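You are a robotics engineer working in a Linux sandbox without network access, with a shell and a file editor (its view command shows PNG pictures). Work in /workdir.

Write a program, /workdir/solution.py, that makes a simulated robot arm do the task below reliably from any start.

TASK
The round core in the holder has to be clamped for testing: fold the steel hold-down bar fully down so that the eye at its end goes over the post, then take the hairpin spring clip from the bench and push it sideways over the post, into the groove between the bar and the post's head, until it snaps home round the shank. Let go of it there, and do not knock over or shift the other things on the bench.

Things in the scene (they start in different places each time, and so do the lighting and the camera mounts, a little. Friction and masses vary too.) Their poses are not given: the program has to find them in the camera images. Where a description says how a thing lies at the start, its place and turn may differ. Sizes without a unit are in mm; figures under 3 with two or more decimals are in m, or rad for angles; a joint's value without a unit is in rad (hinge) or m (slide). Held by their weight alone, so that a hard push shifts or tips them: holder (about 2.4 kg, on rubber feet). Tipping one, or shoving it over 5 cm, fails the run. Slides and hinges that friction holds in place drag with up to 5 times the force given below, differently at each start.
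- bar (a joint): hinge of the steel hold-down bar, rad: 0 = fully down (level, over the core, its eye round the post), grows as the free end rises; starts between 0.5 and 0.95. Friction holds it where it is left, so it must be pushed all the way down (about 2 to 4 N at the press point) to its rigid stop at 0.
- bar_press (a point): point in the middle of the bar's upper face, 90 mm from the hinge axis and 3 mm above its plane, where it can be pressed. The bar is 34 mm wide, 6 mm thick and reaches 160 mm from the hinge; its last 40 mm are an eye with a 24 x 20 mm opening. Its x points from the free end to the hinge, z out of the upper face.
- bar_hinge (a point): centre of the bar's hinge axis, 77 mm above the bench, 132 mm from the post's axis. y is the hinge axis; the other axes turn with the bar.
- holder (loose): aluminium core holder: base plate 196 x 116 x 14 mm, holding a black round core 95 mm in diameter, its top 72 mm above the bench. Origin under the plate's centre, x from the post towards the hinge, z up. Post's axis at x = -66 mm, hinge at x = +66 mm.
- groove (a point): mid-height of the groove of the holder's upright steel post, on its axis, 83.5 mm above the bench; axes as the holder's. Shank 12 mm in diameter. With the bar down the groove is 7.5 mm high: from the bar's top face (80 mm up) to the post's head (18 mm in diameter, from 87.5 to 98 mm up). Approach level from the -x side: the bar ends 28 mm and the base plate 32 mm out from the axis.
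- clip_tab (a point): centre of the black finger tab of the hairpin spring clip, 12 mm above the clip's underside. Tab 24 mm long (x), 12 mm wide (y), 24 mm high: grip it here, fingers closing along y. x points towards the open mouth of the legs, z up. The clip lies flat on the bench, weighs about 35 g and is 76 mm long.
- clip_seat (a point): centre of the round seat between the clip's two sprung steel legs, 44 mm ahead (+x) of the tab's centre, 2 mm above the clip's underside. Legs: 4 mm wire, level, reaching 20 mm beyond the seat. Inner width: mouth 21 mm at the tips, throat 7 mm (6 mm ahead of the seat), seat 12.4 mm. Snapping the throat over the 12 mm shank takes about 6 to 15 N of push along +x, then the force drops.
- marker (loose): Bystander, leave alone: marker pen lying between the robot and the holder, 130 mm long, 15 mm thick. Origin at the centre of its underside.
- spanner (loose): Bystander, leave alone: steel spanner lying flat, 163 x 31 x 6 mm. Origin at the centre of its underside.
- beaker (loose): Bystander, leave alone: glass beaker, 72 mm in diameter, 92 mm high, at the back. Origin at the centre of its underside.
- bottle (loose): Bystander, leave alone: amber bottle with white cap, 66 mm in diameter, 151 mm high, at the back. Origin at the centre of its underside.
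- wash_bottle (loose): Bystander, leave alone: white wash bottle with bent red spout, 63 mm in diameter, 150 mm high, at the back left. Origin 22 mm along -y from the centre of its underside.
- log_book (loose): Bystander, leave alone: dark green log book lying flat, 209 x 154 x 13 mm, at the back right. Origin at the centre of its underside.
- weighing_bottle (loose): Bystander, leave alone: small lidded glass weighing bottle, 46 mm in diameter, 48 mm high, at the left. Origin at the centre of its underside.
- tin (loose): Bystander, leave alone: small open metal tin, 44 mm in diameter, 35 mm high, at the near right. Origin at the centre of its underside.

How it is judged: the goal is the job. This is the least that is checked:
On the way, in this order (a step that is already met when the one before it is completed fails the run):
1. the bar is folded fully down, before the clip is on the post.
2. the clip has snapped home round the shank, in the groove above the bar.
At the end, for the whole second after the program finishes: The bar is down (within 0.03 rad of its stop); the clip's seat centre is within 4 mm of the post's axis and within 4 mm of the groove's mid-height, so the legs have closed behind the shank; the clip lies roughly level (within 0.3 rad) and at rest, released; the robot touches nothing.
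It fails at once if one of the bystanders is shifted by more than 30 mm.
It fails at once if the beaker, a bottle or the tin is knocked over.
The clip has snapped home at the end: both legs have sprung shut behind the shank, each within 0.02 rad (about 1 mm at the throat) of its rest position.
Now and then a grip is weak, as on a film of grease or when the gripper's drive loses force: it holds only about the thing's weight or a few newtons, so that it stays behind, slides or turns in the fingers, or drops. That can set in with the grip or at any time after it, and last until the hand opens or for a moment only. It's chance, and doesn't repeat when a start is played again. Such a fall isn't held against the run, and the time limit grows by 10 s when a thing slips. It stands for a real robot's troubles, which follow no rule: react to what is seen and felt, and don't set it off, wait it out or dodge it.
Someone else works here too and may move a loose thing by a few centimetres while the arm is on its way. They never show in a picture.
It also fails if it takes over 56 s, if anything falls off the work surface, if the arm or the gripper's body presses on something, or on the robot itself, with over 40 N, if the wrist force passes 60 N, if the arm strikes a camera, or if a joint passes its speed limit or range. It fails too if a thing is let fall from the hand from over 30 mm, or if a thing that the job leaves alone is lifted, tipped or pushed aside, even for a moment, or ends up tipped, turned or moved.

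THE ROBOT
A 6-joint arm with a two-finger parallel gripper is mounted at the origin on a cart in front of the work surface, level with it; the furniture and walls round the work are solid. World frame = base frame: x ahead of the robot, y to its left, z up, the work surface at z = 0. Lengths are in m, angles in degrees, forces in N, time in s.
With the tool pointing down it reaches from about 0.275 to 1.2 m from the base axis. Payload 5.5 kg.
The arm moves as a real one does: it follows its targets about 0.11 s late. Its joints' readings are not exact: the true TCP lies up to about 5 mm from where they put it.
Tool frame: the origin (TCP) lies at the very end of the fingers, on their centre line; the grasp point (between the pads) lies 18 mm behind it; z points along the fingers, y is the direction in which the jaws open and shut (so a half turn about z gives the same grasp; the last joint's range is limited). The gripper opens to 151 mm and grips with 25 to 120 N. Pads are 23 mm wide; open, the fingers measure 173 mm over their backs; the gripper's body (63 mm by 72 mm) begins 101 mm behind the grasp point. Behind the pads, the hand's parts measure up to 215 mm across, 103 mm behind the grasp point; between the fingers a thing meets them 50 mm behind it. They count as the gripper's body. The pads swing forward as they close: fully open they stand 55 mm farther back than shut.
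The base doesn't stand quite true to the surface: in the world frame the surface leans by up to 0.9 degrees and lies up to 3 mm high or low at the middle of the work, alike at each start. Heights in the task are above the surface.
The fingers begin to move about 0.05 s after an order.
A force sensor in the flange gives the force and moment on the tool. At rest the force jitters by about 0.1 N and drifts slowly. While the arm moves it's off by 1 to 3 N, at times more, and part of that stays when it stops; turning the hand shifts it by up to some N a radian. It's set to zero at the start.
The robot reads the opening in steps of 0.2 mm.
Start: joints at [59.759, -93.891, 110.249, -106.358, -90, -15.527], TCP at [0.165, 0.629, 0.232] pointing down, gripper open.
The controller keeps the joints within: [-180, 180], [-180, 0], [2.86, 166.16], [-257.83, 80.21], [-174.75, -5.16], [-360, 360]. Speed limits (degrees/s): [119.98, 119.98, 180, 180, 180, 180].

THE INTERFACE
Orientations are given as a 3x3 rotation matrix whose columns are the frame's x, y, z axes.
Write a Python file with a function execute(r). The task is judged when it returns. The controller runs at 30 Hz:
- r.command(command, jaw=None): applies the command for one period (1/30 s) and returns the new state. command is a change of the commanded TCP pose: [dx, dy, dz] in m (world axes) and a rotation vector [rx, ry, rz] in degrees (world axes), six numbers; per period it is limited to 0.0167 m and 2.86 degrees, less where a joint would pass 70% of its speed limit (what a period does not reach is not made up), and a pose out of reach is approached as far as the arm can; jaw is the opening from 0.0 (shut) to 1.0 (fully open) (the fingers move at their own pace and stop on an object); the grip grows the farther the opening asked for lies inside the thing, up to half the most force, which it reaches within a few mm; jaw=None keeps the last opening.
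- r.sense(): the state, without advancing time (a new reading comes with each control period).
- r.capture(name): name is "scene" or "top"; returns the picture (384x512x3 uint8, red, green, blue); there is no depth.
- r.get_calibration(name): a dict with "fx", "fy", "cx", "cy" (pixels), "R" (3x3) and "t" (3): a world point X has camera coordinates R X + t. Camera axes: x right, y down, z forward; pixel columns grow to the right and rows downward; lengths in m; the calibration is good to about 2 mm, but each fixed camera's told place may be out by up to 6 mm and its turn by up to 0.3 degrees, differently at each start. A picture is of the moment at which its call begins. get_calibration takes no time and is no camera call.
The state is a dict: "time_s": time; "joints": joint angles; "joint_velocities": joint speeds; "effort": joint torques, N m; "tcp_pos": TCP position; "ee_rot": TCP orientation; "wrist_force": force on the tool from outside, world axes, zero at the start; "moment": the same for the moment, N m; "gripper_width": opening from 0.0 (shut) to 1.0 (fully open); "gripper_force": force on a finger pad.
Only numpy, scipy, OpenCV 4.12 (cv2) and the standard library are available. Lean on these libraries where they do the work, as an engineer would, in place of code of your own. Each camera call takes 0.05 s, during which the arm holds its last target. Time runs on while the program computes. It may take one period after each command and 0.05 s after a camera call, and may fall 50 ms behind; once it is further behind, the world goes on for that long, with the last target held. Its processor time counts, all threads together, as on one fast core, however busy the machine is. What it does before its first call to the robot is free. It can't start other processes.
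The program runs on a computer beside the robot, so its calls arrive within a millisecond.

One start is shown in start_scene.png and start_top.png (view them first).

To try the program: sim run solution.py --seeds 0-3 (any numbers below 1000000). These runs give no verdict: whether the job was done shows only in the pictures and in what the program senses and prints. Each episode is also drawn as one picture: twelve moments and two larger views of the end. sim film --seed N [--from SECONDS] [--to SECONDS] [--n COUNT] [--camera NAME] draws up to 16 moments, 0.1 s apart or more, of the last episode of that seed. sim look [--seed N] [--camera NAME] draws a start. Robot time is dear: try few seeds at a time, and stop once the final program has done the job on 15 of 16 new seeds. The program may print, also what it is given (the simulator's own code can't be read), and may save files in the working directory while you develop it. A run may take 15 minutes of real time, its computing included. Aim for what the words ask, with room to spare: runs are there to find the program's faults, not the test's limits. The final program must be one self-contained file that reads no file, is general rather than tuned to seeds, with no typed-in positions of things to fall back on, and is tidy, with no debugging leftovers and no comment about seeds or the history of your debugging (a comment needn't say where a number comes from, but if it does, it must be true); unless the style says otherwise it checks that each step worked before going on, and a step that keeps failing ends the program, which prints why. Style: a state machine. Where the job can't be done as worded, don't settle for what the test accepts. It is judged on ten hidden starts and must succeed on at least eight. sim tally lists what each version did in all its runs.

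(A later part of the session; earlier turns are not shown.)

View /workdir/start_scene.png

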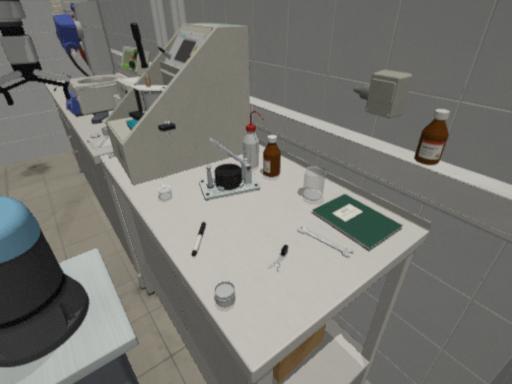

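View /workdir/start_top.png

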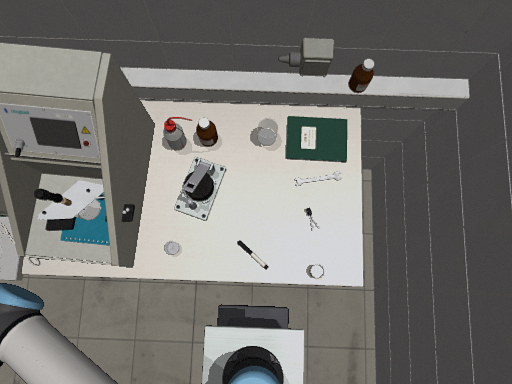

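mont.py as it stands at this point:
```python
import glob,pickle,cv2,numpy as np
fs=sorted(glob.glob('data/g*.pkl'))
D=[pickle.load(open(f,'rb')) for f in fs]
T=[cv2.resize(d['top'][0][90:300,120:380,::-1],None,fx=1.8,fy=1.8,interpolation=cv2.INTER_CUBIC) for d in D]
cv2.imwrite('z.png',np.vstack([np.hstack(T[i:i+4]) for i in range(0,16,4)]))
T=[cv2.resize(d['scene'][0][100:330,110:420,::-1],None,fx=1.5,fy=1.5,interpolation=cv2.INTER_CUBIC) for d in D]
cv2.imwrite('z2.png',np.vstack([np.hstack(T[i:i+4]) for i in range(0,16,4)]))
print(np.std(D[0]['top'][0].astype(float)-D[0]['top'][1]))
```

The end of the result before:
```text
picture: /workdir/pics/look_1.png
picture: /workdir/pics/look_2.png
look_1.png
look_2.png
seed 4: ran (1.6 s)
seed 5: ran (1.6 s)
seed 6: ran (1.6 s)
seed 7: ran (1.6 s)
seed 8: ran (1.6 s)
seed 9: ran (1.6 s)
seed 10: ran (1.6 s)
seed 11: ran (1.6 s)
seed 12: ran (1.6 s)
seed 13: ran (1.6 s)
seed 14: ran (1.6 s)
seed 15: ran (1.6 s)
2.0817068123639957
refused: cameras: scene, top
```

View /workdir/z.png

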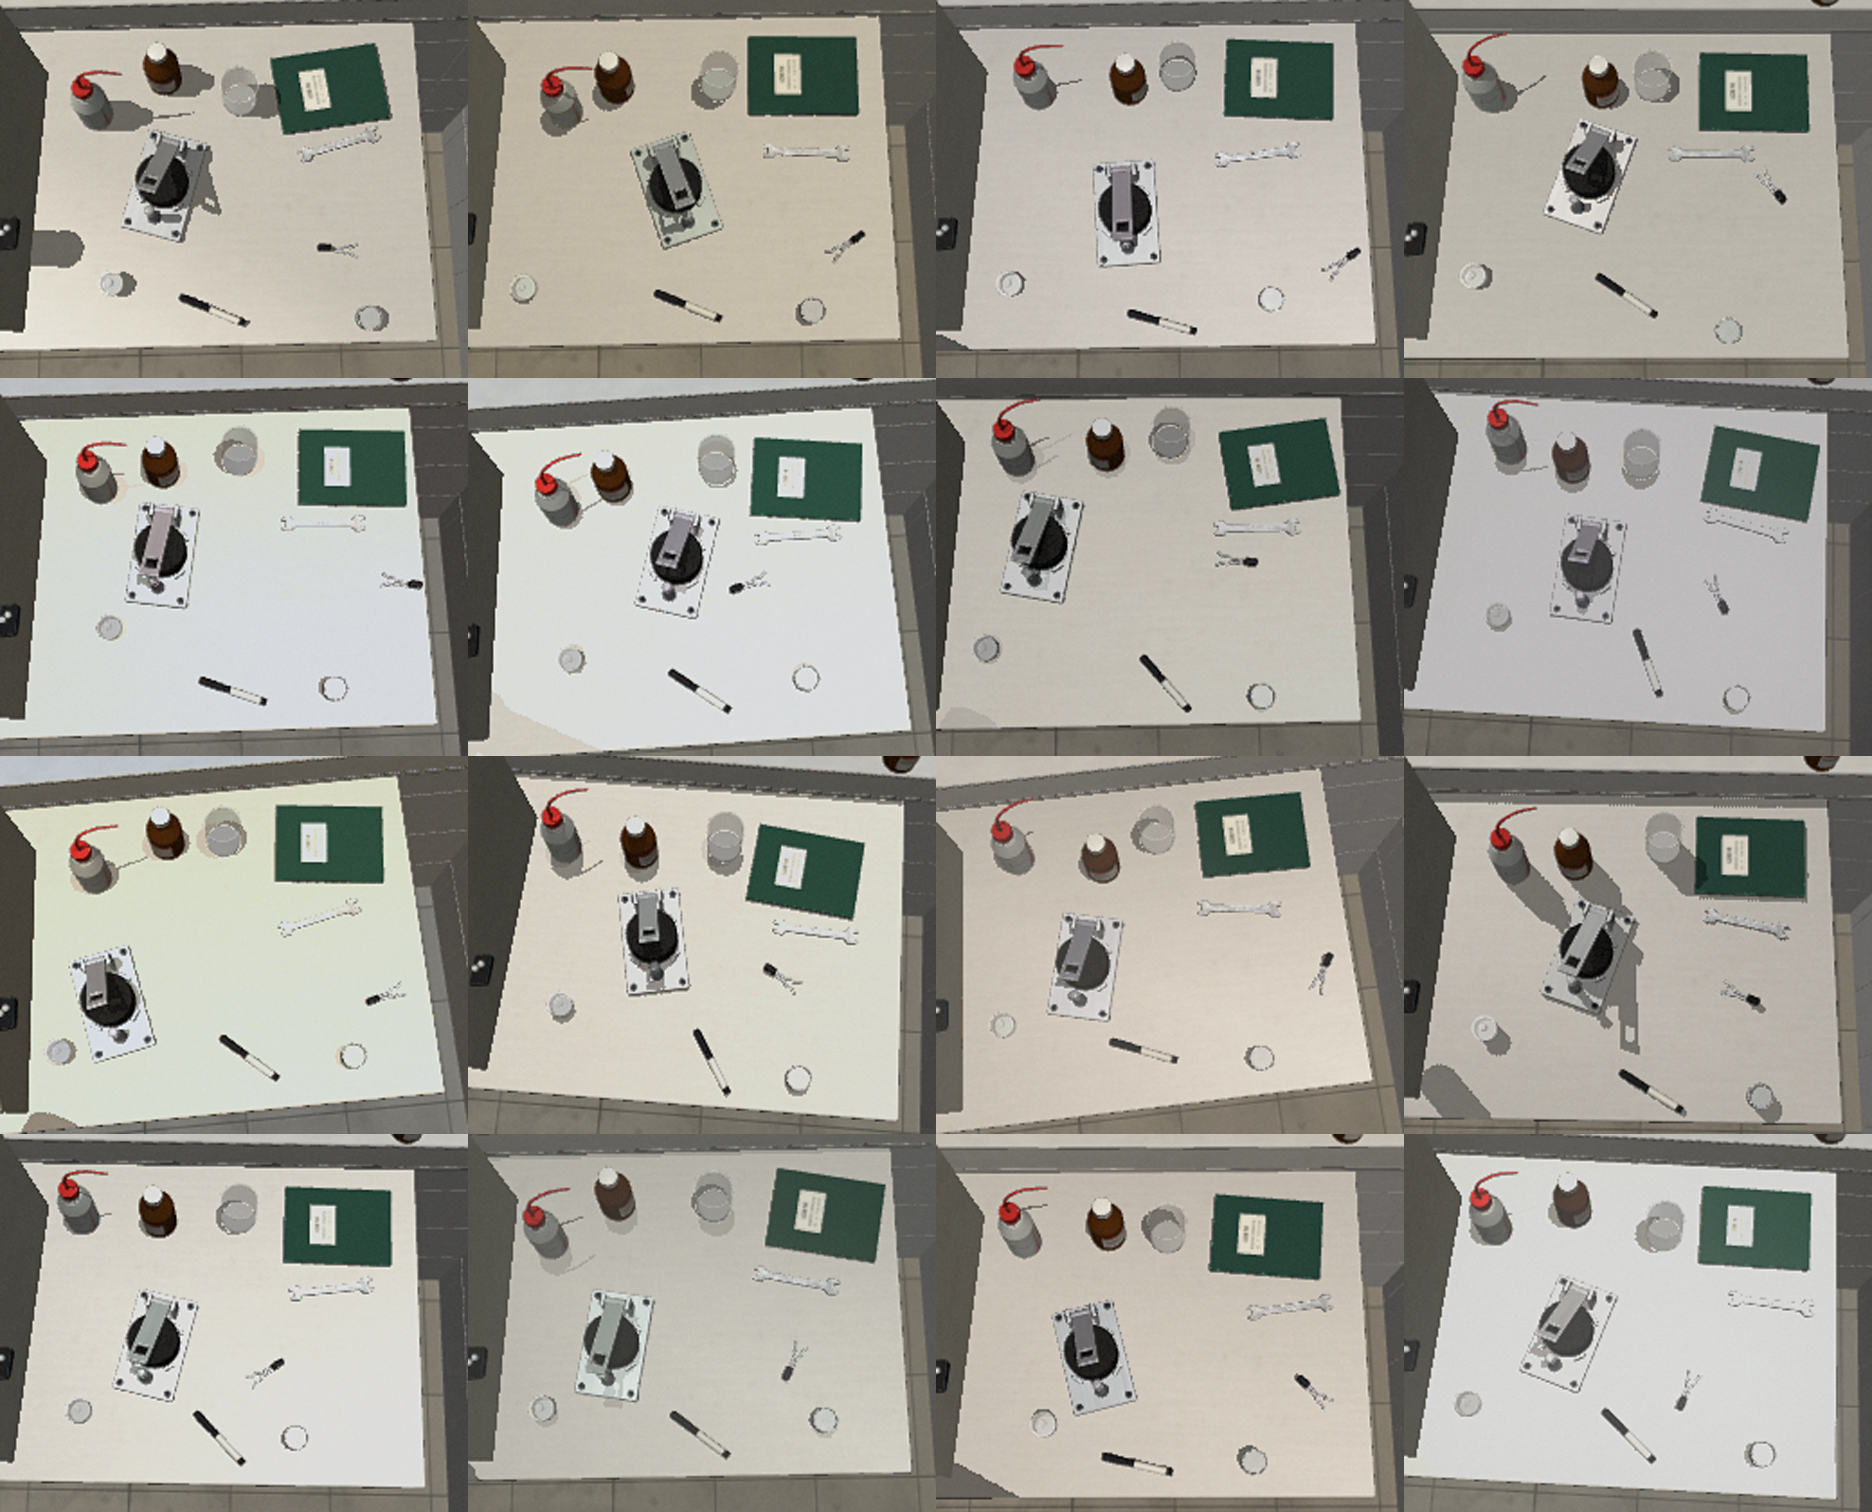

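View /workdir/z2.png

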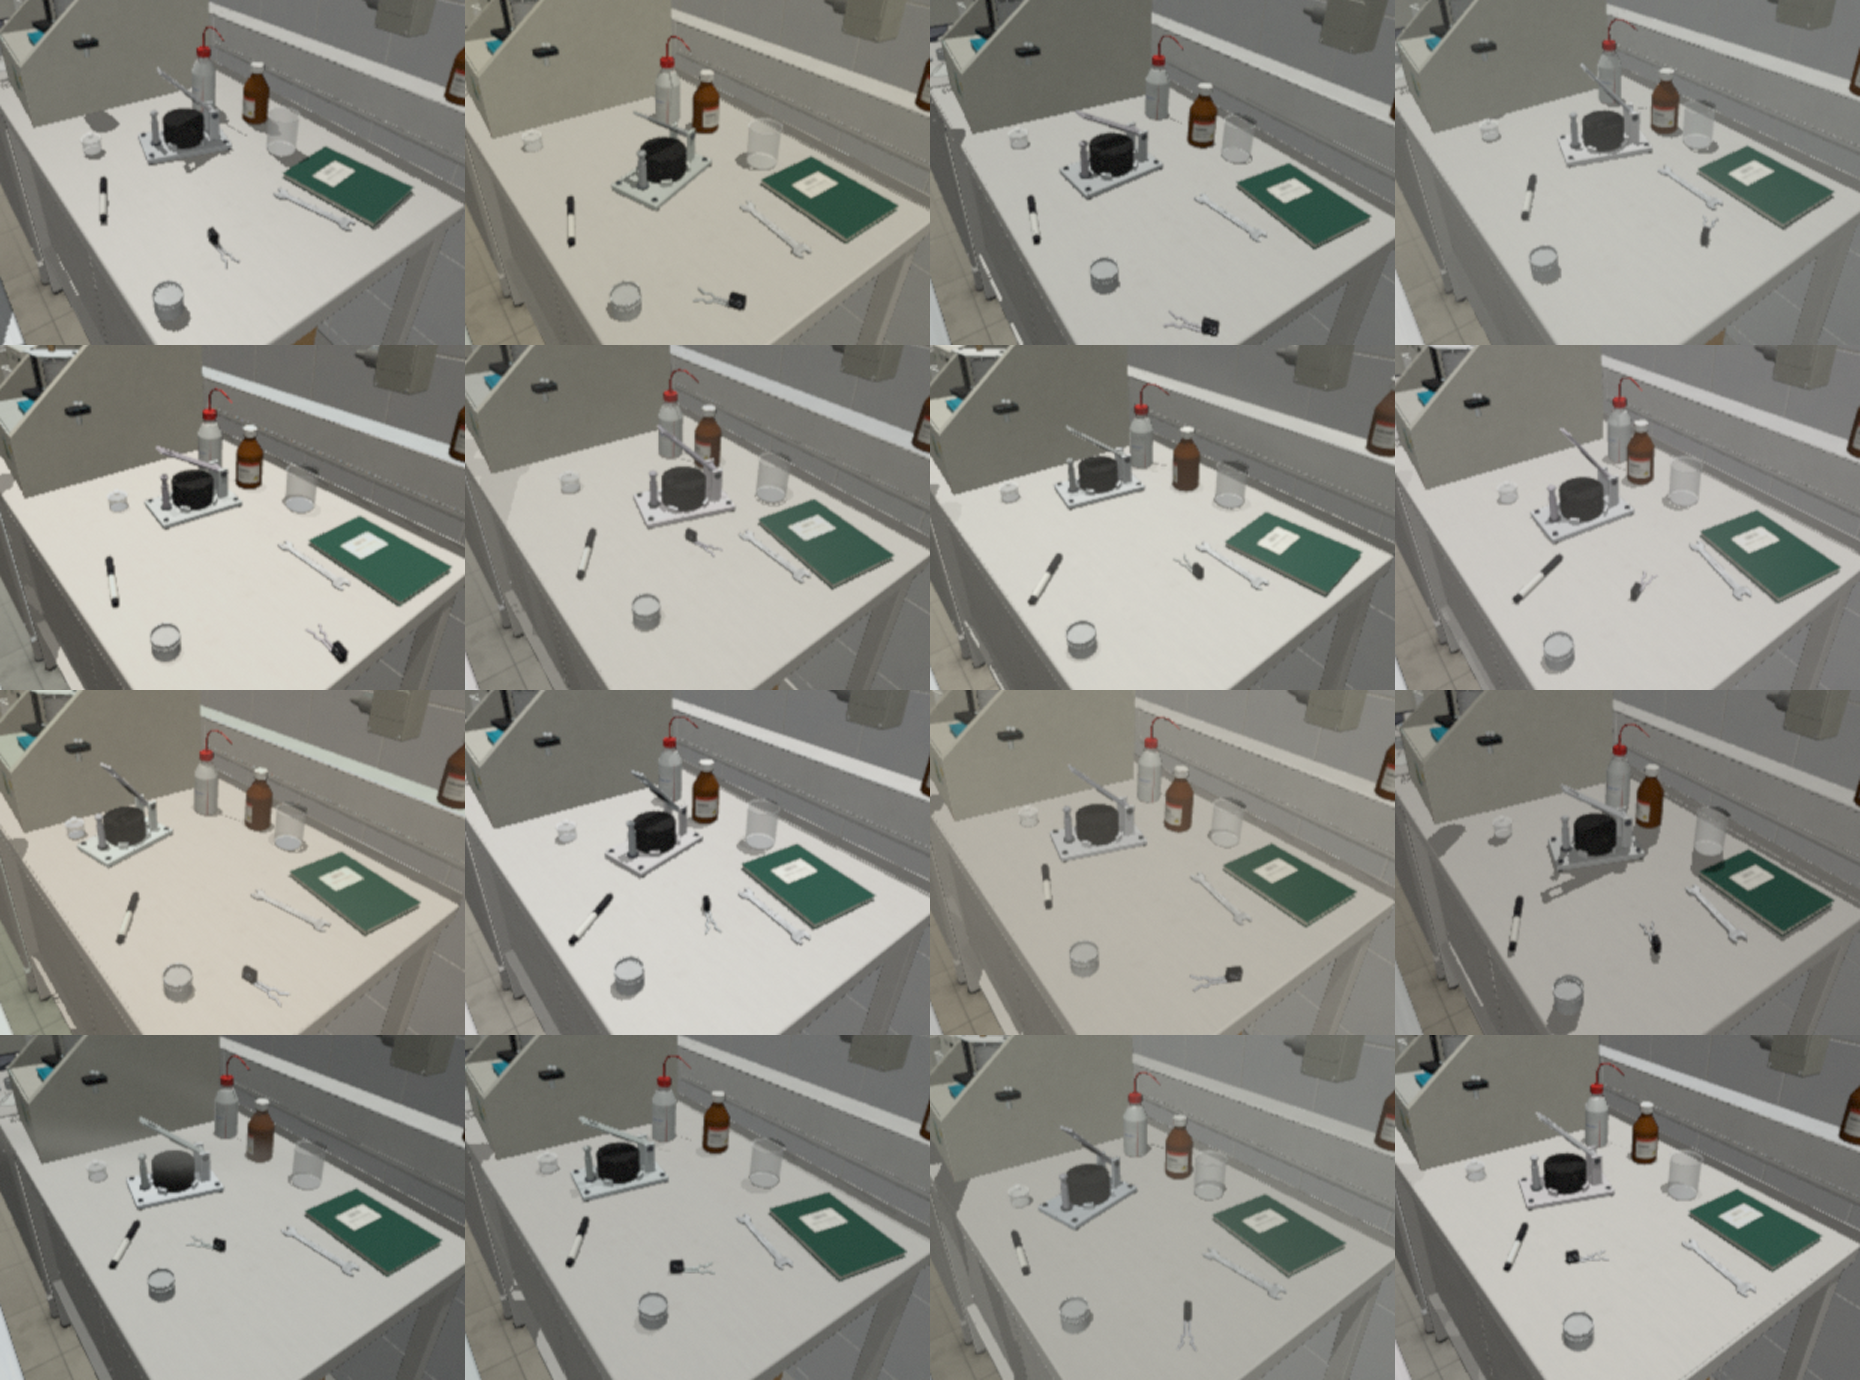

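```bash
cd /workdir; cat > dev.py <<'E'
import glob,pickle,cv2,numpy as np
D=[pickle.load(open(f,'rb')) for f in sorted(glob.glob('data/g*.pkl'))]
def proj(c,X):
    p=np.asarray(X)@c['R'].T+c['t']; return np.stack([c['fx']*p[...,0]/p[...,2]+c['cx'],c['fy']*p[...,1]/p[...,2]+c['cy']],-1)
def rect(img,c,z,x0,x1,y0,y1,res):
    X,Y=np.meshgrid(np.arange(x1,x0,-res),np.arange(y1,y0,-res),indexing='ij')
    uv=proj(c,np.stack([X,Y,0*X+z],-1)).astype('f4'); return cv2.remap(img,uv[...,0],uv[...,1],cv2.INTER_CUBIC)
E
python3 -c "
from dev import *
o=[]
for i in (8,4):
  d=D[i];row=[]
  for n in ('top','scene'):
    c=d[n+'_cal'];print(-c['R'].T@c['t'])
    im=rect(d[n][0][...,::-1].copy(),c,0,0.2,1.1,-0.45,0.55,0.00125)
    for k in range(10):
      cv2.line(im,(0,80*k),(800,80*k),(255,0,0));cv2.putText(im,'%.1f'%(1.1-.1*k),(0,80*k),0,.5,(0,0,255))
      cv2.line(im,(40+80*k,0),(40+80*k,800),(255,0,0));cv2.putText(im,'%.1f'%(.5-.1*k),(40+80*k,15),0,.5,(0,0,255))
    row.append(im)
  o.append(np.hstack(row))
cv2.imwrite('z.png',np.vstack(o))"
```

View /workdir/z.png

```text
[0.27432695 0.01666254 1.41162713]
[ 0.12774539 -0.58239757  0.54981769]
[0.27540575 0.01020857 1.41977716]
[ 0.14963437 -0.5741978   0.53106355]
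```

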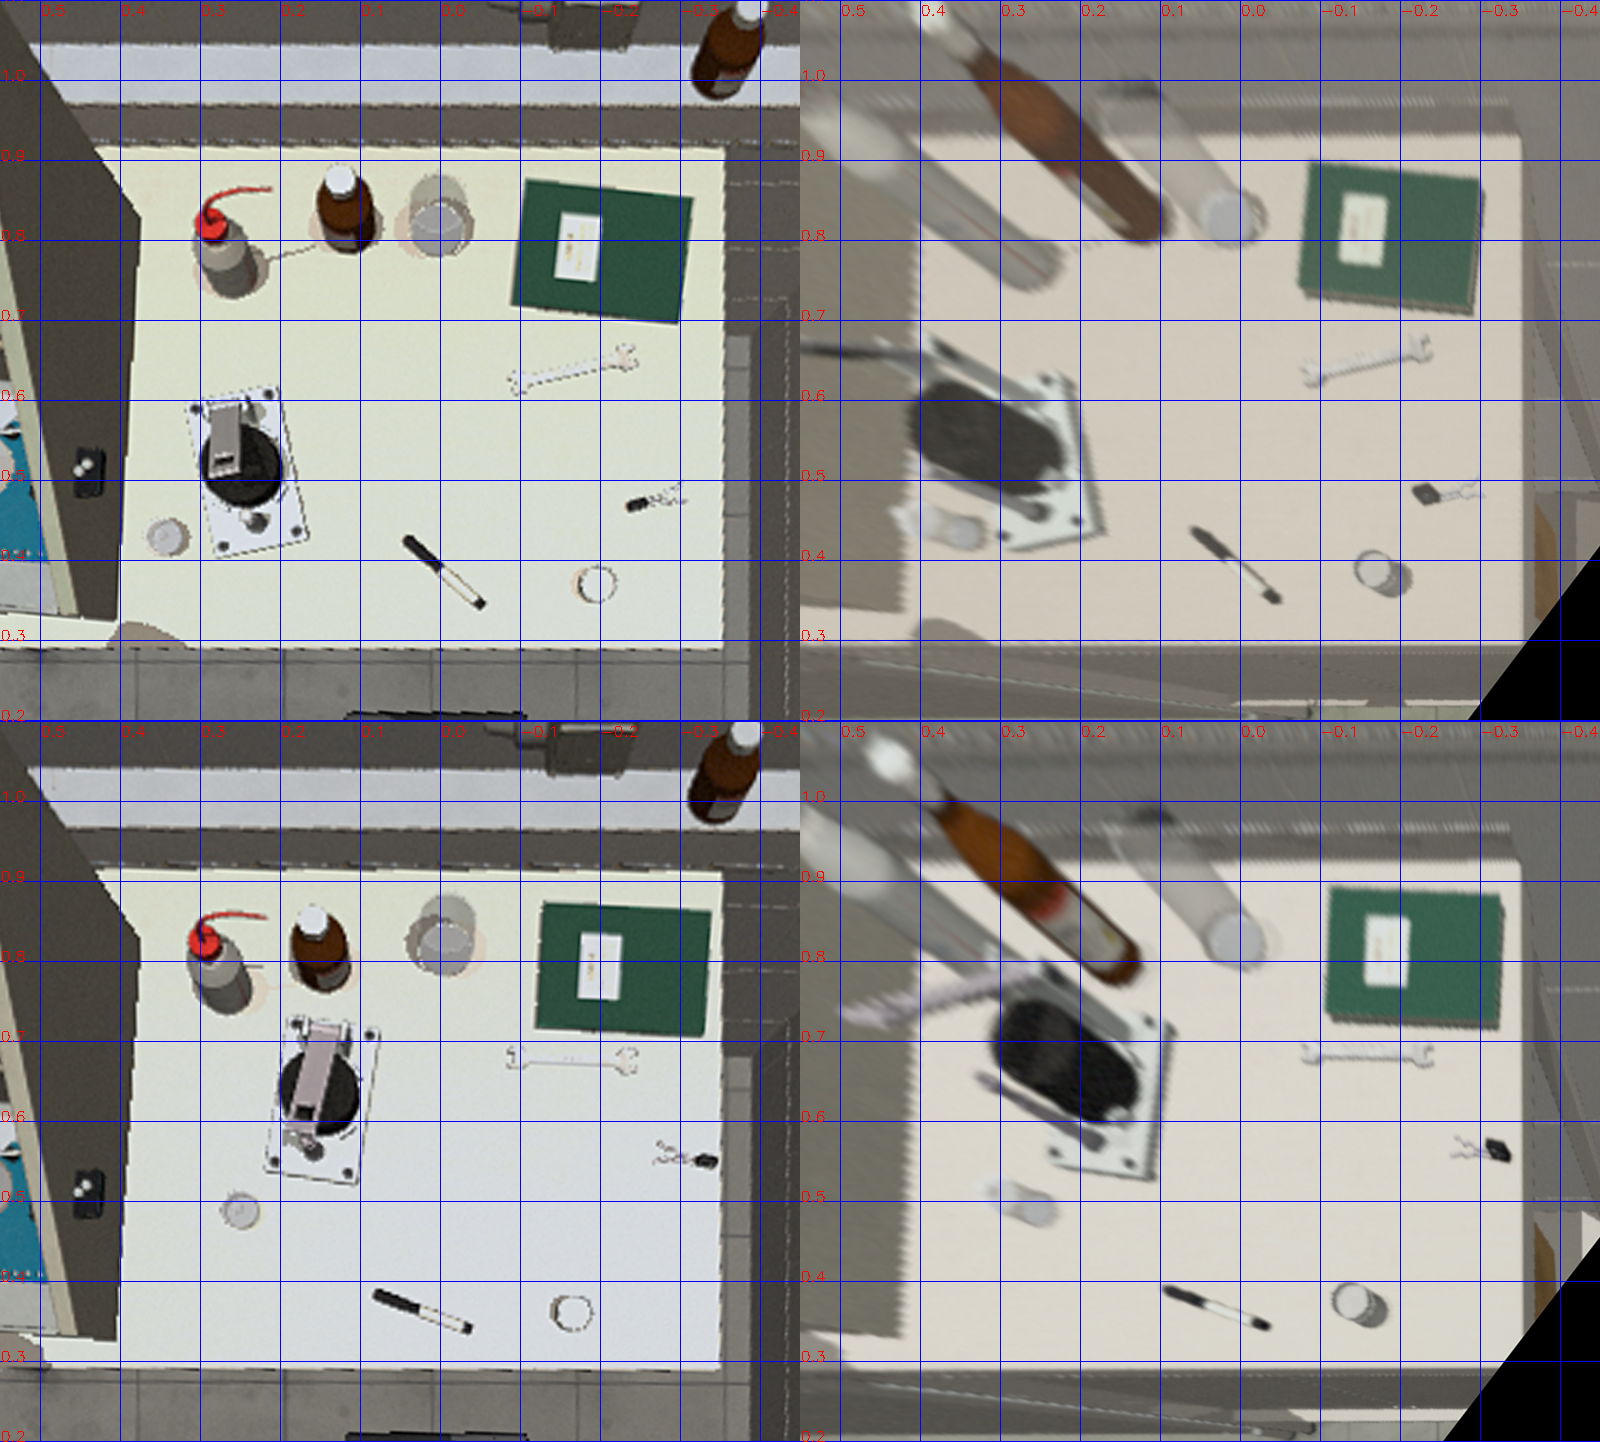

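```bash
cd /workdir; cat > t1.py <<'E'
from dev import *
from scipy import ndimage as ni, optimize as op
def rot(a): return np.array([[np.cos(a),-np.sin(a),0],[np.sin(a),np.cos(a),0],[0,0,1]])
def blob(g):
    l=np.log(g+10); return cv2.GaussianBlur(cv2.morphologyEx(l,cv2.MORPH_BLACKHAT,np.ones((5,5),'u1')),(0,0),.7), cv2.GaussianBlur(l,(0,0),2.)-cv2.GaussianBlur(l,(0,0),1.)
acc=[];res=[]
for d in D:
    c=d['top_cal'];g=np.mean(d['top'],(0,3)).astype('f4')
    _,b=blob(g)
    B=rect(b,c,.015,.25,.95,-.4,.4,.002); G=rect(cv2.GaussianBlur(g,(0,0),8),c,.05,.25,.95,-.4,.4,.002)
    best=(-9,)
    for a in np.radians(np.arange(-60,60,2)):
        L=[]
        for sx in(-1,1):
            for sy in(-1,1):
                o=rot(a)@[sx*.085,sy*.046,0]; L.append(np.roll(B,(round(o[0]/.002),round(o[1]/.002)),(0,1)))
        S=np.sum(np.sqrt(np.clip(L,0,.25)),0)*(G<.6*np.median(G))
        i,j=np.unravel_index(S.argmax(),S.shape)
        if S[i,j]>best[0]: best=(S[i,j],.95-i*.002,.4-j*.002,a)
    def f(p):
        P=np.array([[sx*p[3],sy*p[4],15] for sx in(-1,1) for sy in (-1,1)])/1e3@rot(p[2]/100).T+[p[0]/1e3,p[1]/1e3,0]
        uv=proj(c,P); return -ni.map_coordinates(b,uv.T[::-1],order=3).sum()
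    p=op.minimize(f,[best[1]*1e3,best[2]*1e3,best[3]*100,85,46],method='Powell').x
    print(np.round(best,3),p.round(1)); res.append(p)
    X,Y=np.meshgrid(np.arange(.12,-.12,-.0005),np.arange(.08,-.08,-.0005),indexing='ij')
    uv=proj(c,np.stack([X,Y,0*X+.015],-1)@rot(p[2]/100).T+[p[0]/1e3,p[1]/1e3,0]).astype('f4')
    acc.append(cv2.remap(d['top'][0][...,::-1].copy(),uv[...,0],uv[...,1],cv2.INTER_CUBIC))
print(np.median(res,0))
cv2.imwrite('z.png',np.vstack([np.hstack(acc[:6]),np.hstack(acc[6:11]+[np.mean(acc,0).astype('u1')])]))
E
python3 t1.py
python3 -c "
from dev import *
P=[(188,138),(204,137),(225,146),(204,104),(223,114),(156,114),(167,101),(174,120),(214,133),(174,124),(218,121),(187,133),(147,133),(180,126),(210,143),(158,143)]
o=[cv2.resize(d['top'][0][90+y-18:90+y+18,120+x-18:120+x+18,::-1],None,fx=8,fy=8,interpolation=cv2.INTER_NEAREST) for d,(x,y) in zip(D,P)]
Q=[(148,165),(170,198),(175,212),(208,156),(217,199),(158,132),(175,148),(165,160),(177,195),(160,145),(190,190),(170,166),(140,140),(150,155),(172,190),(128,148)]
o+=[cv2.resize(d['scene'][0][100+y-24:100+y+24,110+x-24:110+x+24,::-1],None,fx=6,fy=6,interpolation=cv2.INTER_NEAREST) for d,(x,y) in zip(D,Q)]
cv2.imwrite('z2.png',np.vstack([np.hstack(o[i:i+6]) for i in (0,6,16,22)]))"
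```

View /workdir/z.png

View /workdir/z2.png

```text
[ 2.     0.6    0.146 -0.314] [599.2 147.5 -28.5  86.3  46.3]
[2.    0.57  0.058 0.314] [568.8  57.2  31.5  86.1  46. ]
[2.    0.54  0.098 0.035] [539.5  97.6   5.8  86.1  46. ]
[ 2.     0.632  0.12  -0.349] [630.8 116.  -34.3  86.3  46. ]
[ 2.     0.626  0.148 -0.175] [625.2 146.1 -15.5  86.   45.7]
[ 2.     0.622  0.052 -0.314] [621.7  48.9 -29.7  85.8  45.9]
[ 2.     0.624  0.228 -0.209] [622.3 226.5 -18.9  86.4  46.2]
[ 2.     0.57   0.098 -0.105] [571.   98.9  -8.5  86.4  46. ]
[2.    0.512 0.24  0.175] [510.3 240.6  19.9  86.4  45.9]
[2.    0.6   0.124 0.175] [598.1 123.8  19.1  86.1  46.1]
[ 1.93   0.564  0.154 -0.244] [567.  157.4 -24.8  86.   45.9]
[ 1.794  0.58   0.106 -0.314] [583.2 109.7 -33.2  85.9  45.8]
[ 2.     0.552  0.156 -0.244] [549.4 156.1 -22.8  86.3  45.9]
[ 1.565  0.772 -0.254  0.977] [ 773.3 -253.2   97.5   86.7   44.1]
[2.    0.546 0.162 0.244] [543.4 162.3  25.7  86.4  46.2]
[ 1.506  0.732 -0.382 -0.838] [ 728.7 -383.8  -87.    85.9   49.1]
[590.64846328 119.88104451 -17.21065646  86.20724867  45.98085289]
```

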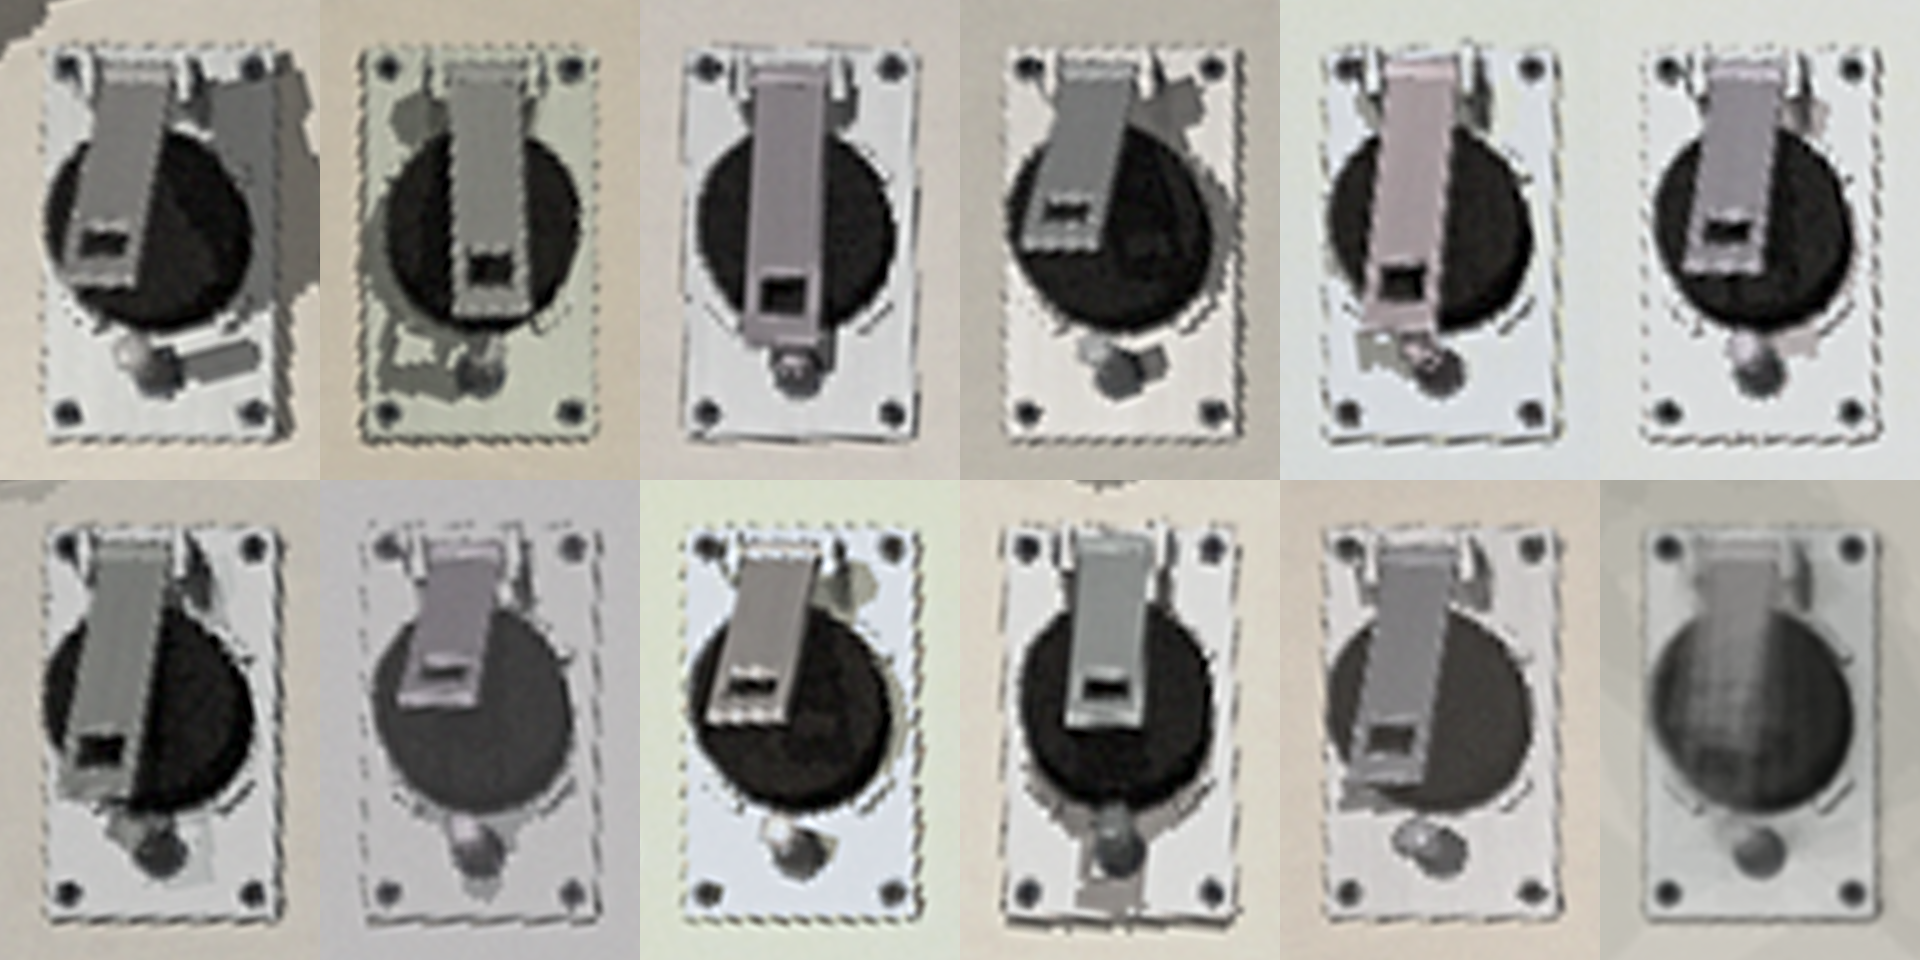

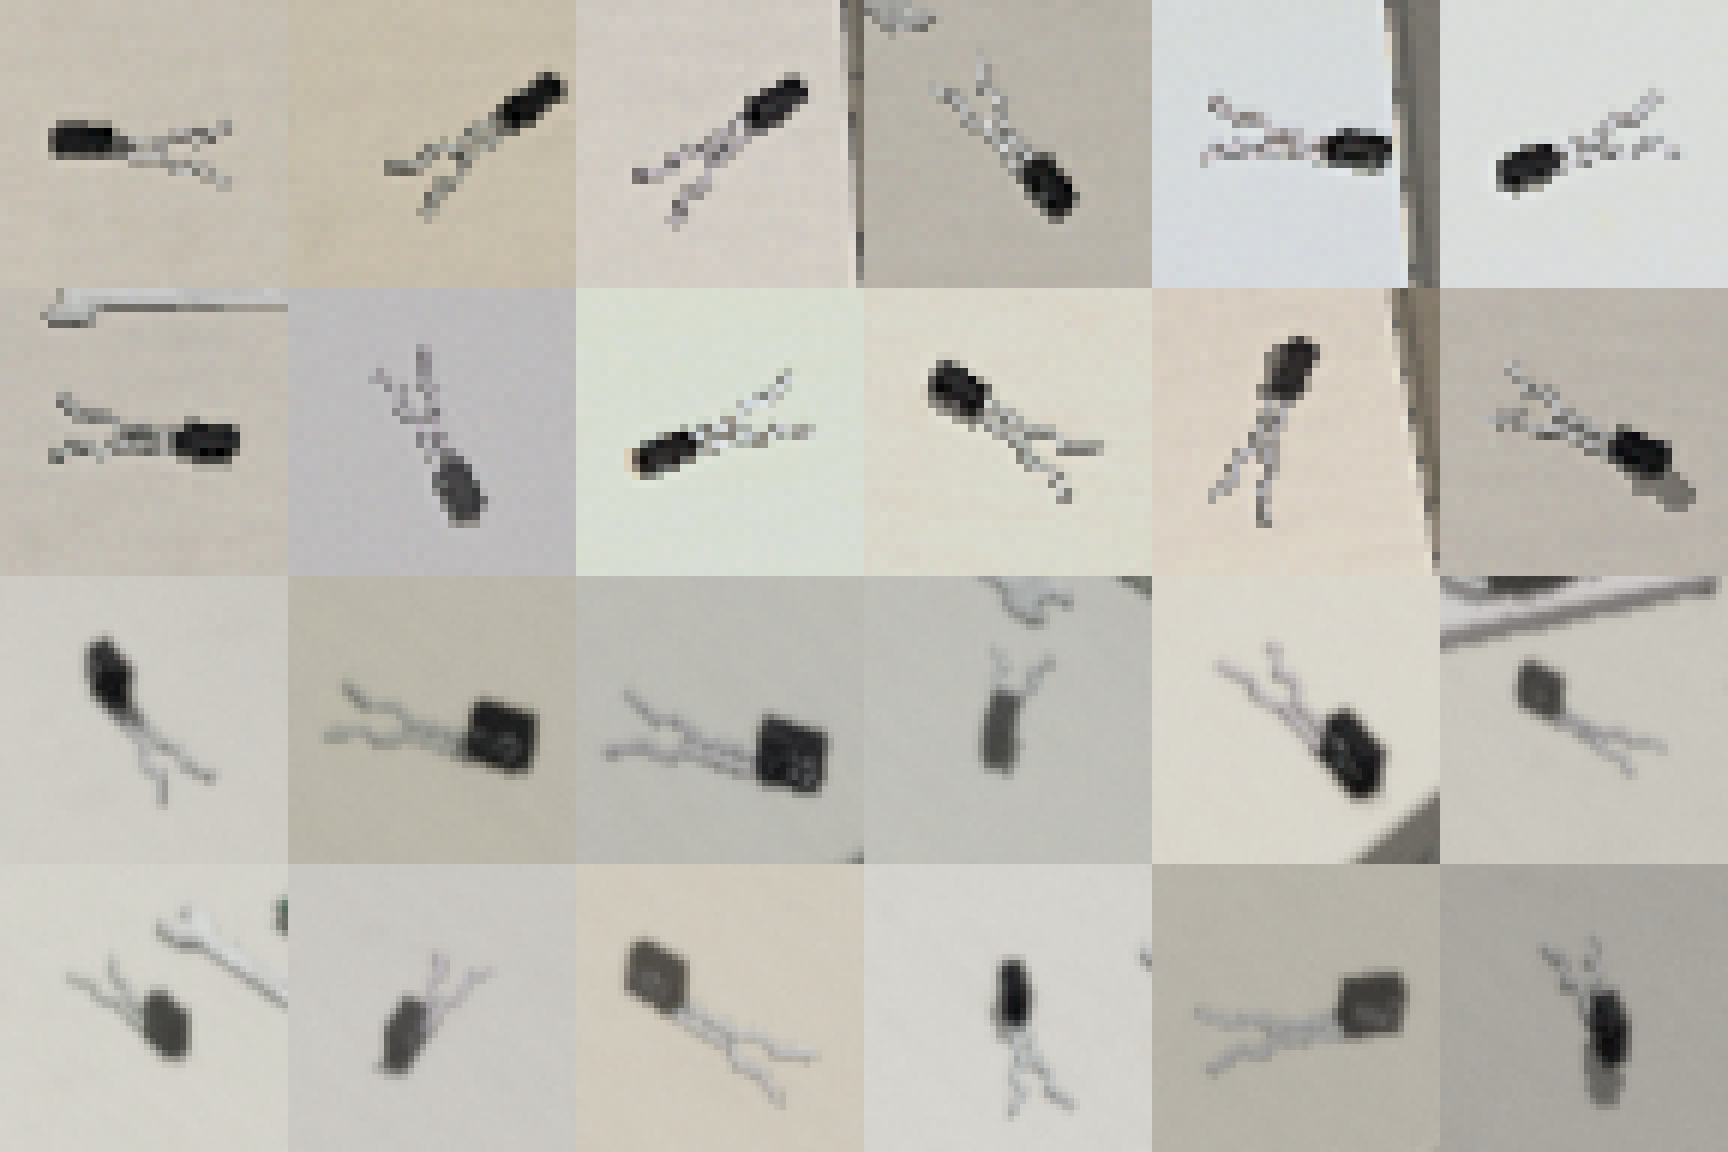

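```bash
cd /workdir; cat > vis.py <<'E'
import cv2
import numpy as np
from scipy import ndimage, optimize

UP = np.array([0.0, 0.0, 1.0])
SCREWS = np.array([[x, y, 0.015] for x in (-0.086, 0.086) for y in (-0.046, 0.046)])
CORE = np.array([[x, y, 0.060] for x in (-0.015, 0.0, 0.015) for y in (-0.035, 0.035)])
PLATE = np.array([[x, y, 0.014] for x, y in
                  ((-0.088, -0.025), (-0.088, 0.025), (-0.065, -0.046), (-0.045, -0.048), (0.045, -0.050), (0.066, -0.048))])
BENCH = ((0.29, 0.91), (-0.36, 0.39))
TAB = np.array([[x, y, z] for x in (-0.012, 0.012) for y in (-0.006, 0.006) for z in (-0.012, 0.012)])
_X = np.arange(0.020, 0.0641, 0.002)
_Y = np.interp(_X, [0.012, 0.036, 0.044, 0.050, 0.064], [0.003, 0.003, 0.008, 0.0055, 0.0125])
LEGS = np.array([[x, s * y, -0.010] for x, y in zip(_X, _Y) for s in (-1, 1)])
BESIDE_LEGS = np.array([[x, s * (y + 0.011), -0.010] for x, y in zip(_X, _Y) for s in (-1, 1)]
                       + [[0.076, y, -0.010] for y in np.linspace(-0.012, 0.012, 9)])


def heading(yaw):
    return np.array([np.cos(yaw), np.sin(yaw), 0.0])


def place(points, x, y, yaw, z=0.0):
    x, y, yaw = (np.asarray(v)[..., None] for v in np.broadcast_arrays(x, y, yaw))
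    c, s = np.cos(yaw), np.sin(yaw)
    px, py, pz = points.T
    return np.stack([x + c * px - s * py, y + s * px + c * py, z + pz + 0 * x], -1)


class View:
    def __init__(self, image, cal):
        self.cal = cal
        self.grey = image.astype(np.float32).mean(2)
        x, y = np.meshgrid(np.linspace(*BENCH[0], 90), np.linspace(*BENCH[1], 110))
        black, white = np.percentile(self.sample(self.grey, np.stack([x, y, 0 * x], -1)), [0.7, 65])
        self.dark = np.clip((white - self.grey) / (white - black), 0, 1)
        log = np.log(np.maximum(self.grey - black, 0) + 0.2 * (white - black))
        self.spot = cv2.GaussianBlur(log, (0, 0), 2.0) - cv2.GaussianBlur(log, (0, 0), 1.0)
        smooth = cv2.medianBlur(self.grey.astype(np.uint8), 11)
        self.wire = cv2.GaussianBlur(np.minimum(np.abs(self.grey - smooth) / (white - black), 0.2), (0, 0), 0.7)

    def project(self, points):
        c = self.cal
        p = points @ c["R"].T + c["t"]
        return p[..., :2] / p[..., 2:] * [c["fx"], c["fy"]] + [c["cx"], c["cy"]]

    def back_project(self, pixel, z):
        c = self.cal
        origin = -c["R"].T @ c["t"]
        ray = c["R"].T @ [(pixel[0] - c["cx"]) / c["fx"], (pixel[1] - c["cy"]) / c["fy"], 1.0]
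        return origin + ray * (z - origin[2]) / ray[2]

    def sample(self, layer, points):
        uv = self.project(points)
        return ndimage.map_coordinates(layer, [uv[..., 1], uv[..., 0]], order=1, mode="nearest")

    def holder_score(self,x,y,yaw):
        screws = np.sqrt(np.clip(self.sample(self.spot, place(SCREWS, x, y, yaw)) / 0.3, 0, 1)).mean(-1)
        return screws

    def find_holder(self):
        x, y, yaw = (g.ravel() for g in np.meshgrid(np.arange(*BENCH[0], 0.008), np.arange(*BENCH[1], 0.008), [0.0]))
        ring = np.array([heading(a) for a in np.arange(0, 6.28, 0.4)])
        inner = self.sample(self.dark, place(ring * 0.036, x, y, yaw, 0.055))
        outer = self.sample(self.dark, place(ring * 0.068, x, y, yaw, 0.055))
        k = np.argmax(inner.mean(1) - outer.mean(1))
        d = np.arange(-0.021, 0.022, 0.003)
        x, y, yaw = (g.ravel() for g in np.meshgrid(x[k] + d, y[k] + d, np.arange(-1.2, 1.2, 0.035)))
        s = self.holder_score(x,y,yaw)
        k = np.argmax(s)
        p = np.array([x[k], y[k], yaw[k]])
        fit = optimize.minimize(lambda q: -self.holder_score(*q), p, method="Nelder-Mead",
                                options=dict(initial_simplex=p + np.vstack([np.zeros(3), np.diag([0.002, 0.002, 0.02])]), xatol=1e-4, fatol=1e-4))
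        return fit.x, -fit.fun

    def find_clips(self):
        count, labels, stats, centres = cv2.connectedComponentsWithStats((self.dark > 0.68).astype(np.uint8), connectivity=4)
        yaws = np.radians(np.arange(0, 360, 2))
        out = []
        for i in range(1, count):
            area = stats[i, cv2.CC_STAT_AREA]
            if not 10 < area < 260:
                continue
            p = self.back_project(centres[i], 0.012)
            if not all(lo < v < hi for v, (lo, hi) in zip(p, BENCH)):
                continue
            s = (self.sample(self.wire, place(LEGS, p[0], p[1], yaws, p[2])).mean(1)
                 - self.sample(self.wire, place(BESIDE_LEGS, p[0], p[1], yaws, p[2])).mean(1))
            k = np.argmax(s)
            hull = cv2.convexHull(self.project(place(TAB, p[0], p[1], yaws[k], p[2])).astype(np.float32))
            x0, y0, w, h = stats[i, :4]
            blob = labels[y0 - 6:y0 + h + 6, x0 - 6:x0 + w + 6] == i
            model = np.zeros(blob.shape, np.uint8)
            cv2.fillConvexPoly(model, np.int32((hull - [x0 - 6, y0 - 6]) * 16), 1, shift=4)
            out.append((round(float(s[k]),3), round(area / cv2.contourArea(hull),2), round((blob & (model>0)).sum()/area,2), p[:2].round(4), int(np.degrees(yaws[k]))))
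        return sorted(out, key=lambda o: -o[0])
E
cat > t2.py <<'E'
from dev import D
from vis import *
import time
for i,d in enumerate(D):
    t=time.time();v=View(d['top'][0],d['top_cal']);h=v.find_holder();print(i,h[0].round(3),round(h[1],2),round(time.time()-t,3))
    for n in('top','scene'):
        v=View(d[n][0],d[n+'_cal']);print('   ',n,*[' '.join(map(str,c))+' |' for c in v.find_clips()[:3]])
E
python3 t2.py
```

```text
0 [ 0.781  0.126 -0.916] 0.52 0.084
    top 0.104 0.6 1.0 [ 0.4707 -0.1512] 264 | 0.09 2.33 0.54 [0.3749 0.0924] 246 | 0.072 0.96 0.83 [0.5369 0.1637] 34 |
    scene 0.109 0.54 1.0 [ 0.4619 -0.1477] 266 | 0.105 0.76 1.0 [0.3679 0.0957] 70 | 0.097 0.33 1.0 [0.3281 0.0026] 68 |
1 [0.566 0.056 0.305] 1.0 0.071
    top 0.142 0.78 1.0 [ 0.4715 -0.2733] 124 | 0.097 2.34 0.54 [0.3673 0.0714] 246 | 0.074 0.69 1.0 [0.5031 0.0378] 84 |
    scene 0.104 0.69 1.0 [ 0.4786 -0.2824] 126 | 0.093 0.72 1.0 [0.3742 0.0654] 68 | 0.059 0.27 1.0 [ 0.3351 -0.0286] 74 |
2 [0.538 0.096 0.06 ] 1.0 0.063
    top 0.139 0.79 1.0 [ 0.4558 -0.3228] 128 | 0.09 2.41 0.48 [0.3456 0.066 ] 254 | 0.068 1.21 0.85 [0.5117 0.1051] 66 |
    scene 0.096 0.69 1.0 [0.3441 0.0703] 72 | 0.092 0.66 1.0 [ 0.4546 -0.3157] 128 | 0.054 0.3 1.0 [ 0.3167 -0.0249] 74 |
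3 [ 0.63   0.115 -0.36 ] 1.0 0.107
    top 0.093 0.72 1.0 [ 0.5872 -0.2382] 34 | 0.088 2.24 0.49 [0.4256 0.0774] 236 | 0.087 0.47 1.0 [0.6536 0.1373] 124 |
    scene 0.134 0.71 1.0 [ 0.586  -0.2368] 34 | 0.11 0.76 1.0 [0.4258 0.0823] 62 | 0.094 0.29 1.0 [ 0.3697 -0.0011] 59 |
4 [ 0.625  0.144 -0.15 ] 1.0 0.066
    top 0.128 0.73 1.0 [ 0.5478 -0.3293] 78 | 0.094 2.22 0.52 [0.3742 0.0544] 250 | 0.088 0.77 0.81 [0.5603 0.1559] 6 |
    scene 0.098 0.7 1.0 [0.3762 0.0545] 72 | 0.084 0.62 1.0 [ 0.5537 -0.3286] 78 | 0.073 0.43 1.0 [0.7631 0.2091] 54 |
5 [ 0.62   0.047 -0.29 ] 1.0 0.068
    top 0.11 0.76 1.0 [ 0.5613 -0.0562] 286 | 0.096 2.26 0.53 [0.4009 0.0534] 234 | 0.065 0.68 1.0 [0.5574 0.067 ] 300 |
    scene 0.126 0.59 1.0 [ 0.5658 -0.0519] 286 | 0.101 0.78 1.0 [0.4041 0.0533] 59 | 0.087 0.31 1.0 [ 0.3462 -0.0259] 58 |
6 [ 0.621  0.225 -0.185] 1.0 0.064
    top 0.139 0.82 1.0 [ 0.5869 -0.1606] 82 | 0.097 2.26 0.49 [0.393 0.024] 220 | 0.093 1.48 0.61 [0.6488 0.2719] 348 |
    scene 0.104 0.54 1.0 [0.7584 0.3003] 258 | 0.103 0.84 0.84 [0.3898 0.0204] 54 | 0.093 0.25 1.0 [ 0.3169 -0.0421] 48 |
7 [ 0.569  0.096 -0.08 ] 1.0 0.076
    top 0.115 0.81 1.0 [ 0.5108 -0.1595] 26 | 0.09 2.36 0.56 [ 0.432 -0.009] 204 | 0.087 0.41 0.8 [0.6391 0.0712] 138 |
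    scene 0.109 0.38 0.91 [0.7236 0.3034] 66 | 0.094 0.78 0.8 [ 0.4337 -0.0046] 196 | 0.086 0.22 1.0 [ 0.3454 -0.0432] 32 |
8 [0.508 0.239 0.2  ] 1.0 0.07
    top 0.099 2.19 0.49 [0.4085 0.0225] 228 | 0.097 0.65 1.0 [ 0.4685 -0.244 ] 286 | 0.063 0.76 1.0 [0.4465 0.2244] 330 |
    scene 0.1 0.85 0.98 [0.414  0.0222] 56 | 0.087 0.26 1.0 [ 0.3496 -0.0517] 52 | 0.086 0.6 1.0 [ 0.4747 -0.2407] 284 |
9 [0.598 0.123 0.165] 1.0 0.07
    top 0.13 0.81 1.0 [ 0.558  -0.1001] 239 | 0.096 2.2 0.49 [0.4092 0.0163] 212 | 0.089 0.46 1.0 [0.6119 0.1352] 332 |
    scene 0.102 0.82 0.77 [0.4006 0.0163] 48 | 0.09 0.54 1.0 [ 0.5508 -0.0955] 239 | 0.081 0.2 1.0 [ 0.3178 -0.0352] 40 |
10 [ 0.564  0.155 -0.255] 1.0 0.1
    top 0.145 0.91 1.0 [ 0.5236 -0.2981] 152 | 0.091 2.26 0.54 [0.4092 0.0984] 248 | 0.083 1.79 0.6 [0.5935 0.1991] 346 |
    scene 0.1 0.77 1.0 [0.4141 0.1065] 68 | 0.085 0.69 1.0 [ 0.5288 -0.2956] 152 | 0.076 0.31 1.0 [0.3747 0.0122] 62 |
11 [ 0.582  0.109 -0.325] 1.0 0.085
    top 0.101 0.85 1.0 [ 0.5018 -0.1961] 66 | 0.099 2.34 0.53 [0.3533 0.0199] 239 | 0.087 0.77 0.89 [0.5194 0.1294] 0 |
    scene 0.095 0.77 1.0 [0.3572 0.0186] 64 | 0.079 0.6 1.0 [ 0.5049 -0.1959] 66 | 0.058 0.27 1.0 [ 0.3061 -0.0668] 62 |
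12 [ 0.548  0.155 -0.22 ] 1.0 0.066
    top 0.12 0.71 1.0 [ 0.5137 -0.0743] 122 | 0.096 2.18 0.5 [0.4002 0.0578] 226 | 0.094 0.72 0.8 [0.484  0.1701] 4 |
    scene 0.092 0.59 1.0 [ 0.5136 -0.0796] 124 | 0.085 0.81 0.84 [0.401  0.0479] 58 | 0.084 0.22 1.0 [ 0.3315 -0.0206] 52 |
13 [ 0.536  0.186 -0.15 ] 1.0 0.068
    top 0.112 0.95 1.0 [ 0.4771 -0.132 ] 332 | 0.103 2.46 0.49 [0.5581 0.2304] 350 | 0.102 2.49 0.5 [0.3919 0.0595] 232 |
    scene 0.107 0.81 0.98 [0.3869 0.0574] 62 | 0.093 0.67 1.0 [ 0.4715 -0.1303] 330 | 0.084 0.24 1.0 [ 0.3276 -0.0195] 56 |
14 [0.543 0.159 0.27 ] 1.0 0.069
    top 0.122 0.86 1.0 [ 0.4961 -0.2228] 226 | 0.094 2.43 0.5 [0.3545 0.1136] 258 | 0.062 0.73 0.76 [0.5463 0.1762] 48 |
    scene 0.107 2.44 0.21 [0.6779 0.3745] 242 | 0.101 0.83 1.0 [0.3547 0.1157] 74 | 0.09 0.3 1.0 [0.3322 0.0174] 70 |
15 [ 0.768  0.184 -0.902] 0.51 0.072
    top 0.104 0.92 1.0 [ 0.4446 -0.0639] 340 | 0.091 2.37 0.5 [0.4052 0.0549] 228 | 0.067 1.42 0.62 [0.5961 0.1939] 340 |
    scene 0.101 0.69 0.98 [0.4083 0.0486] 56 | 0.081 0.61 1.0 [ 0.4457 -0.0687] 338 | 0.081 0.21 1.0 [ 0.3424 -0.0248] 54 |
```

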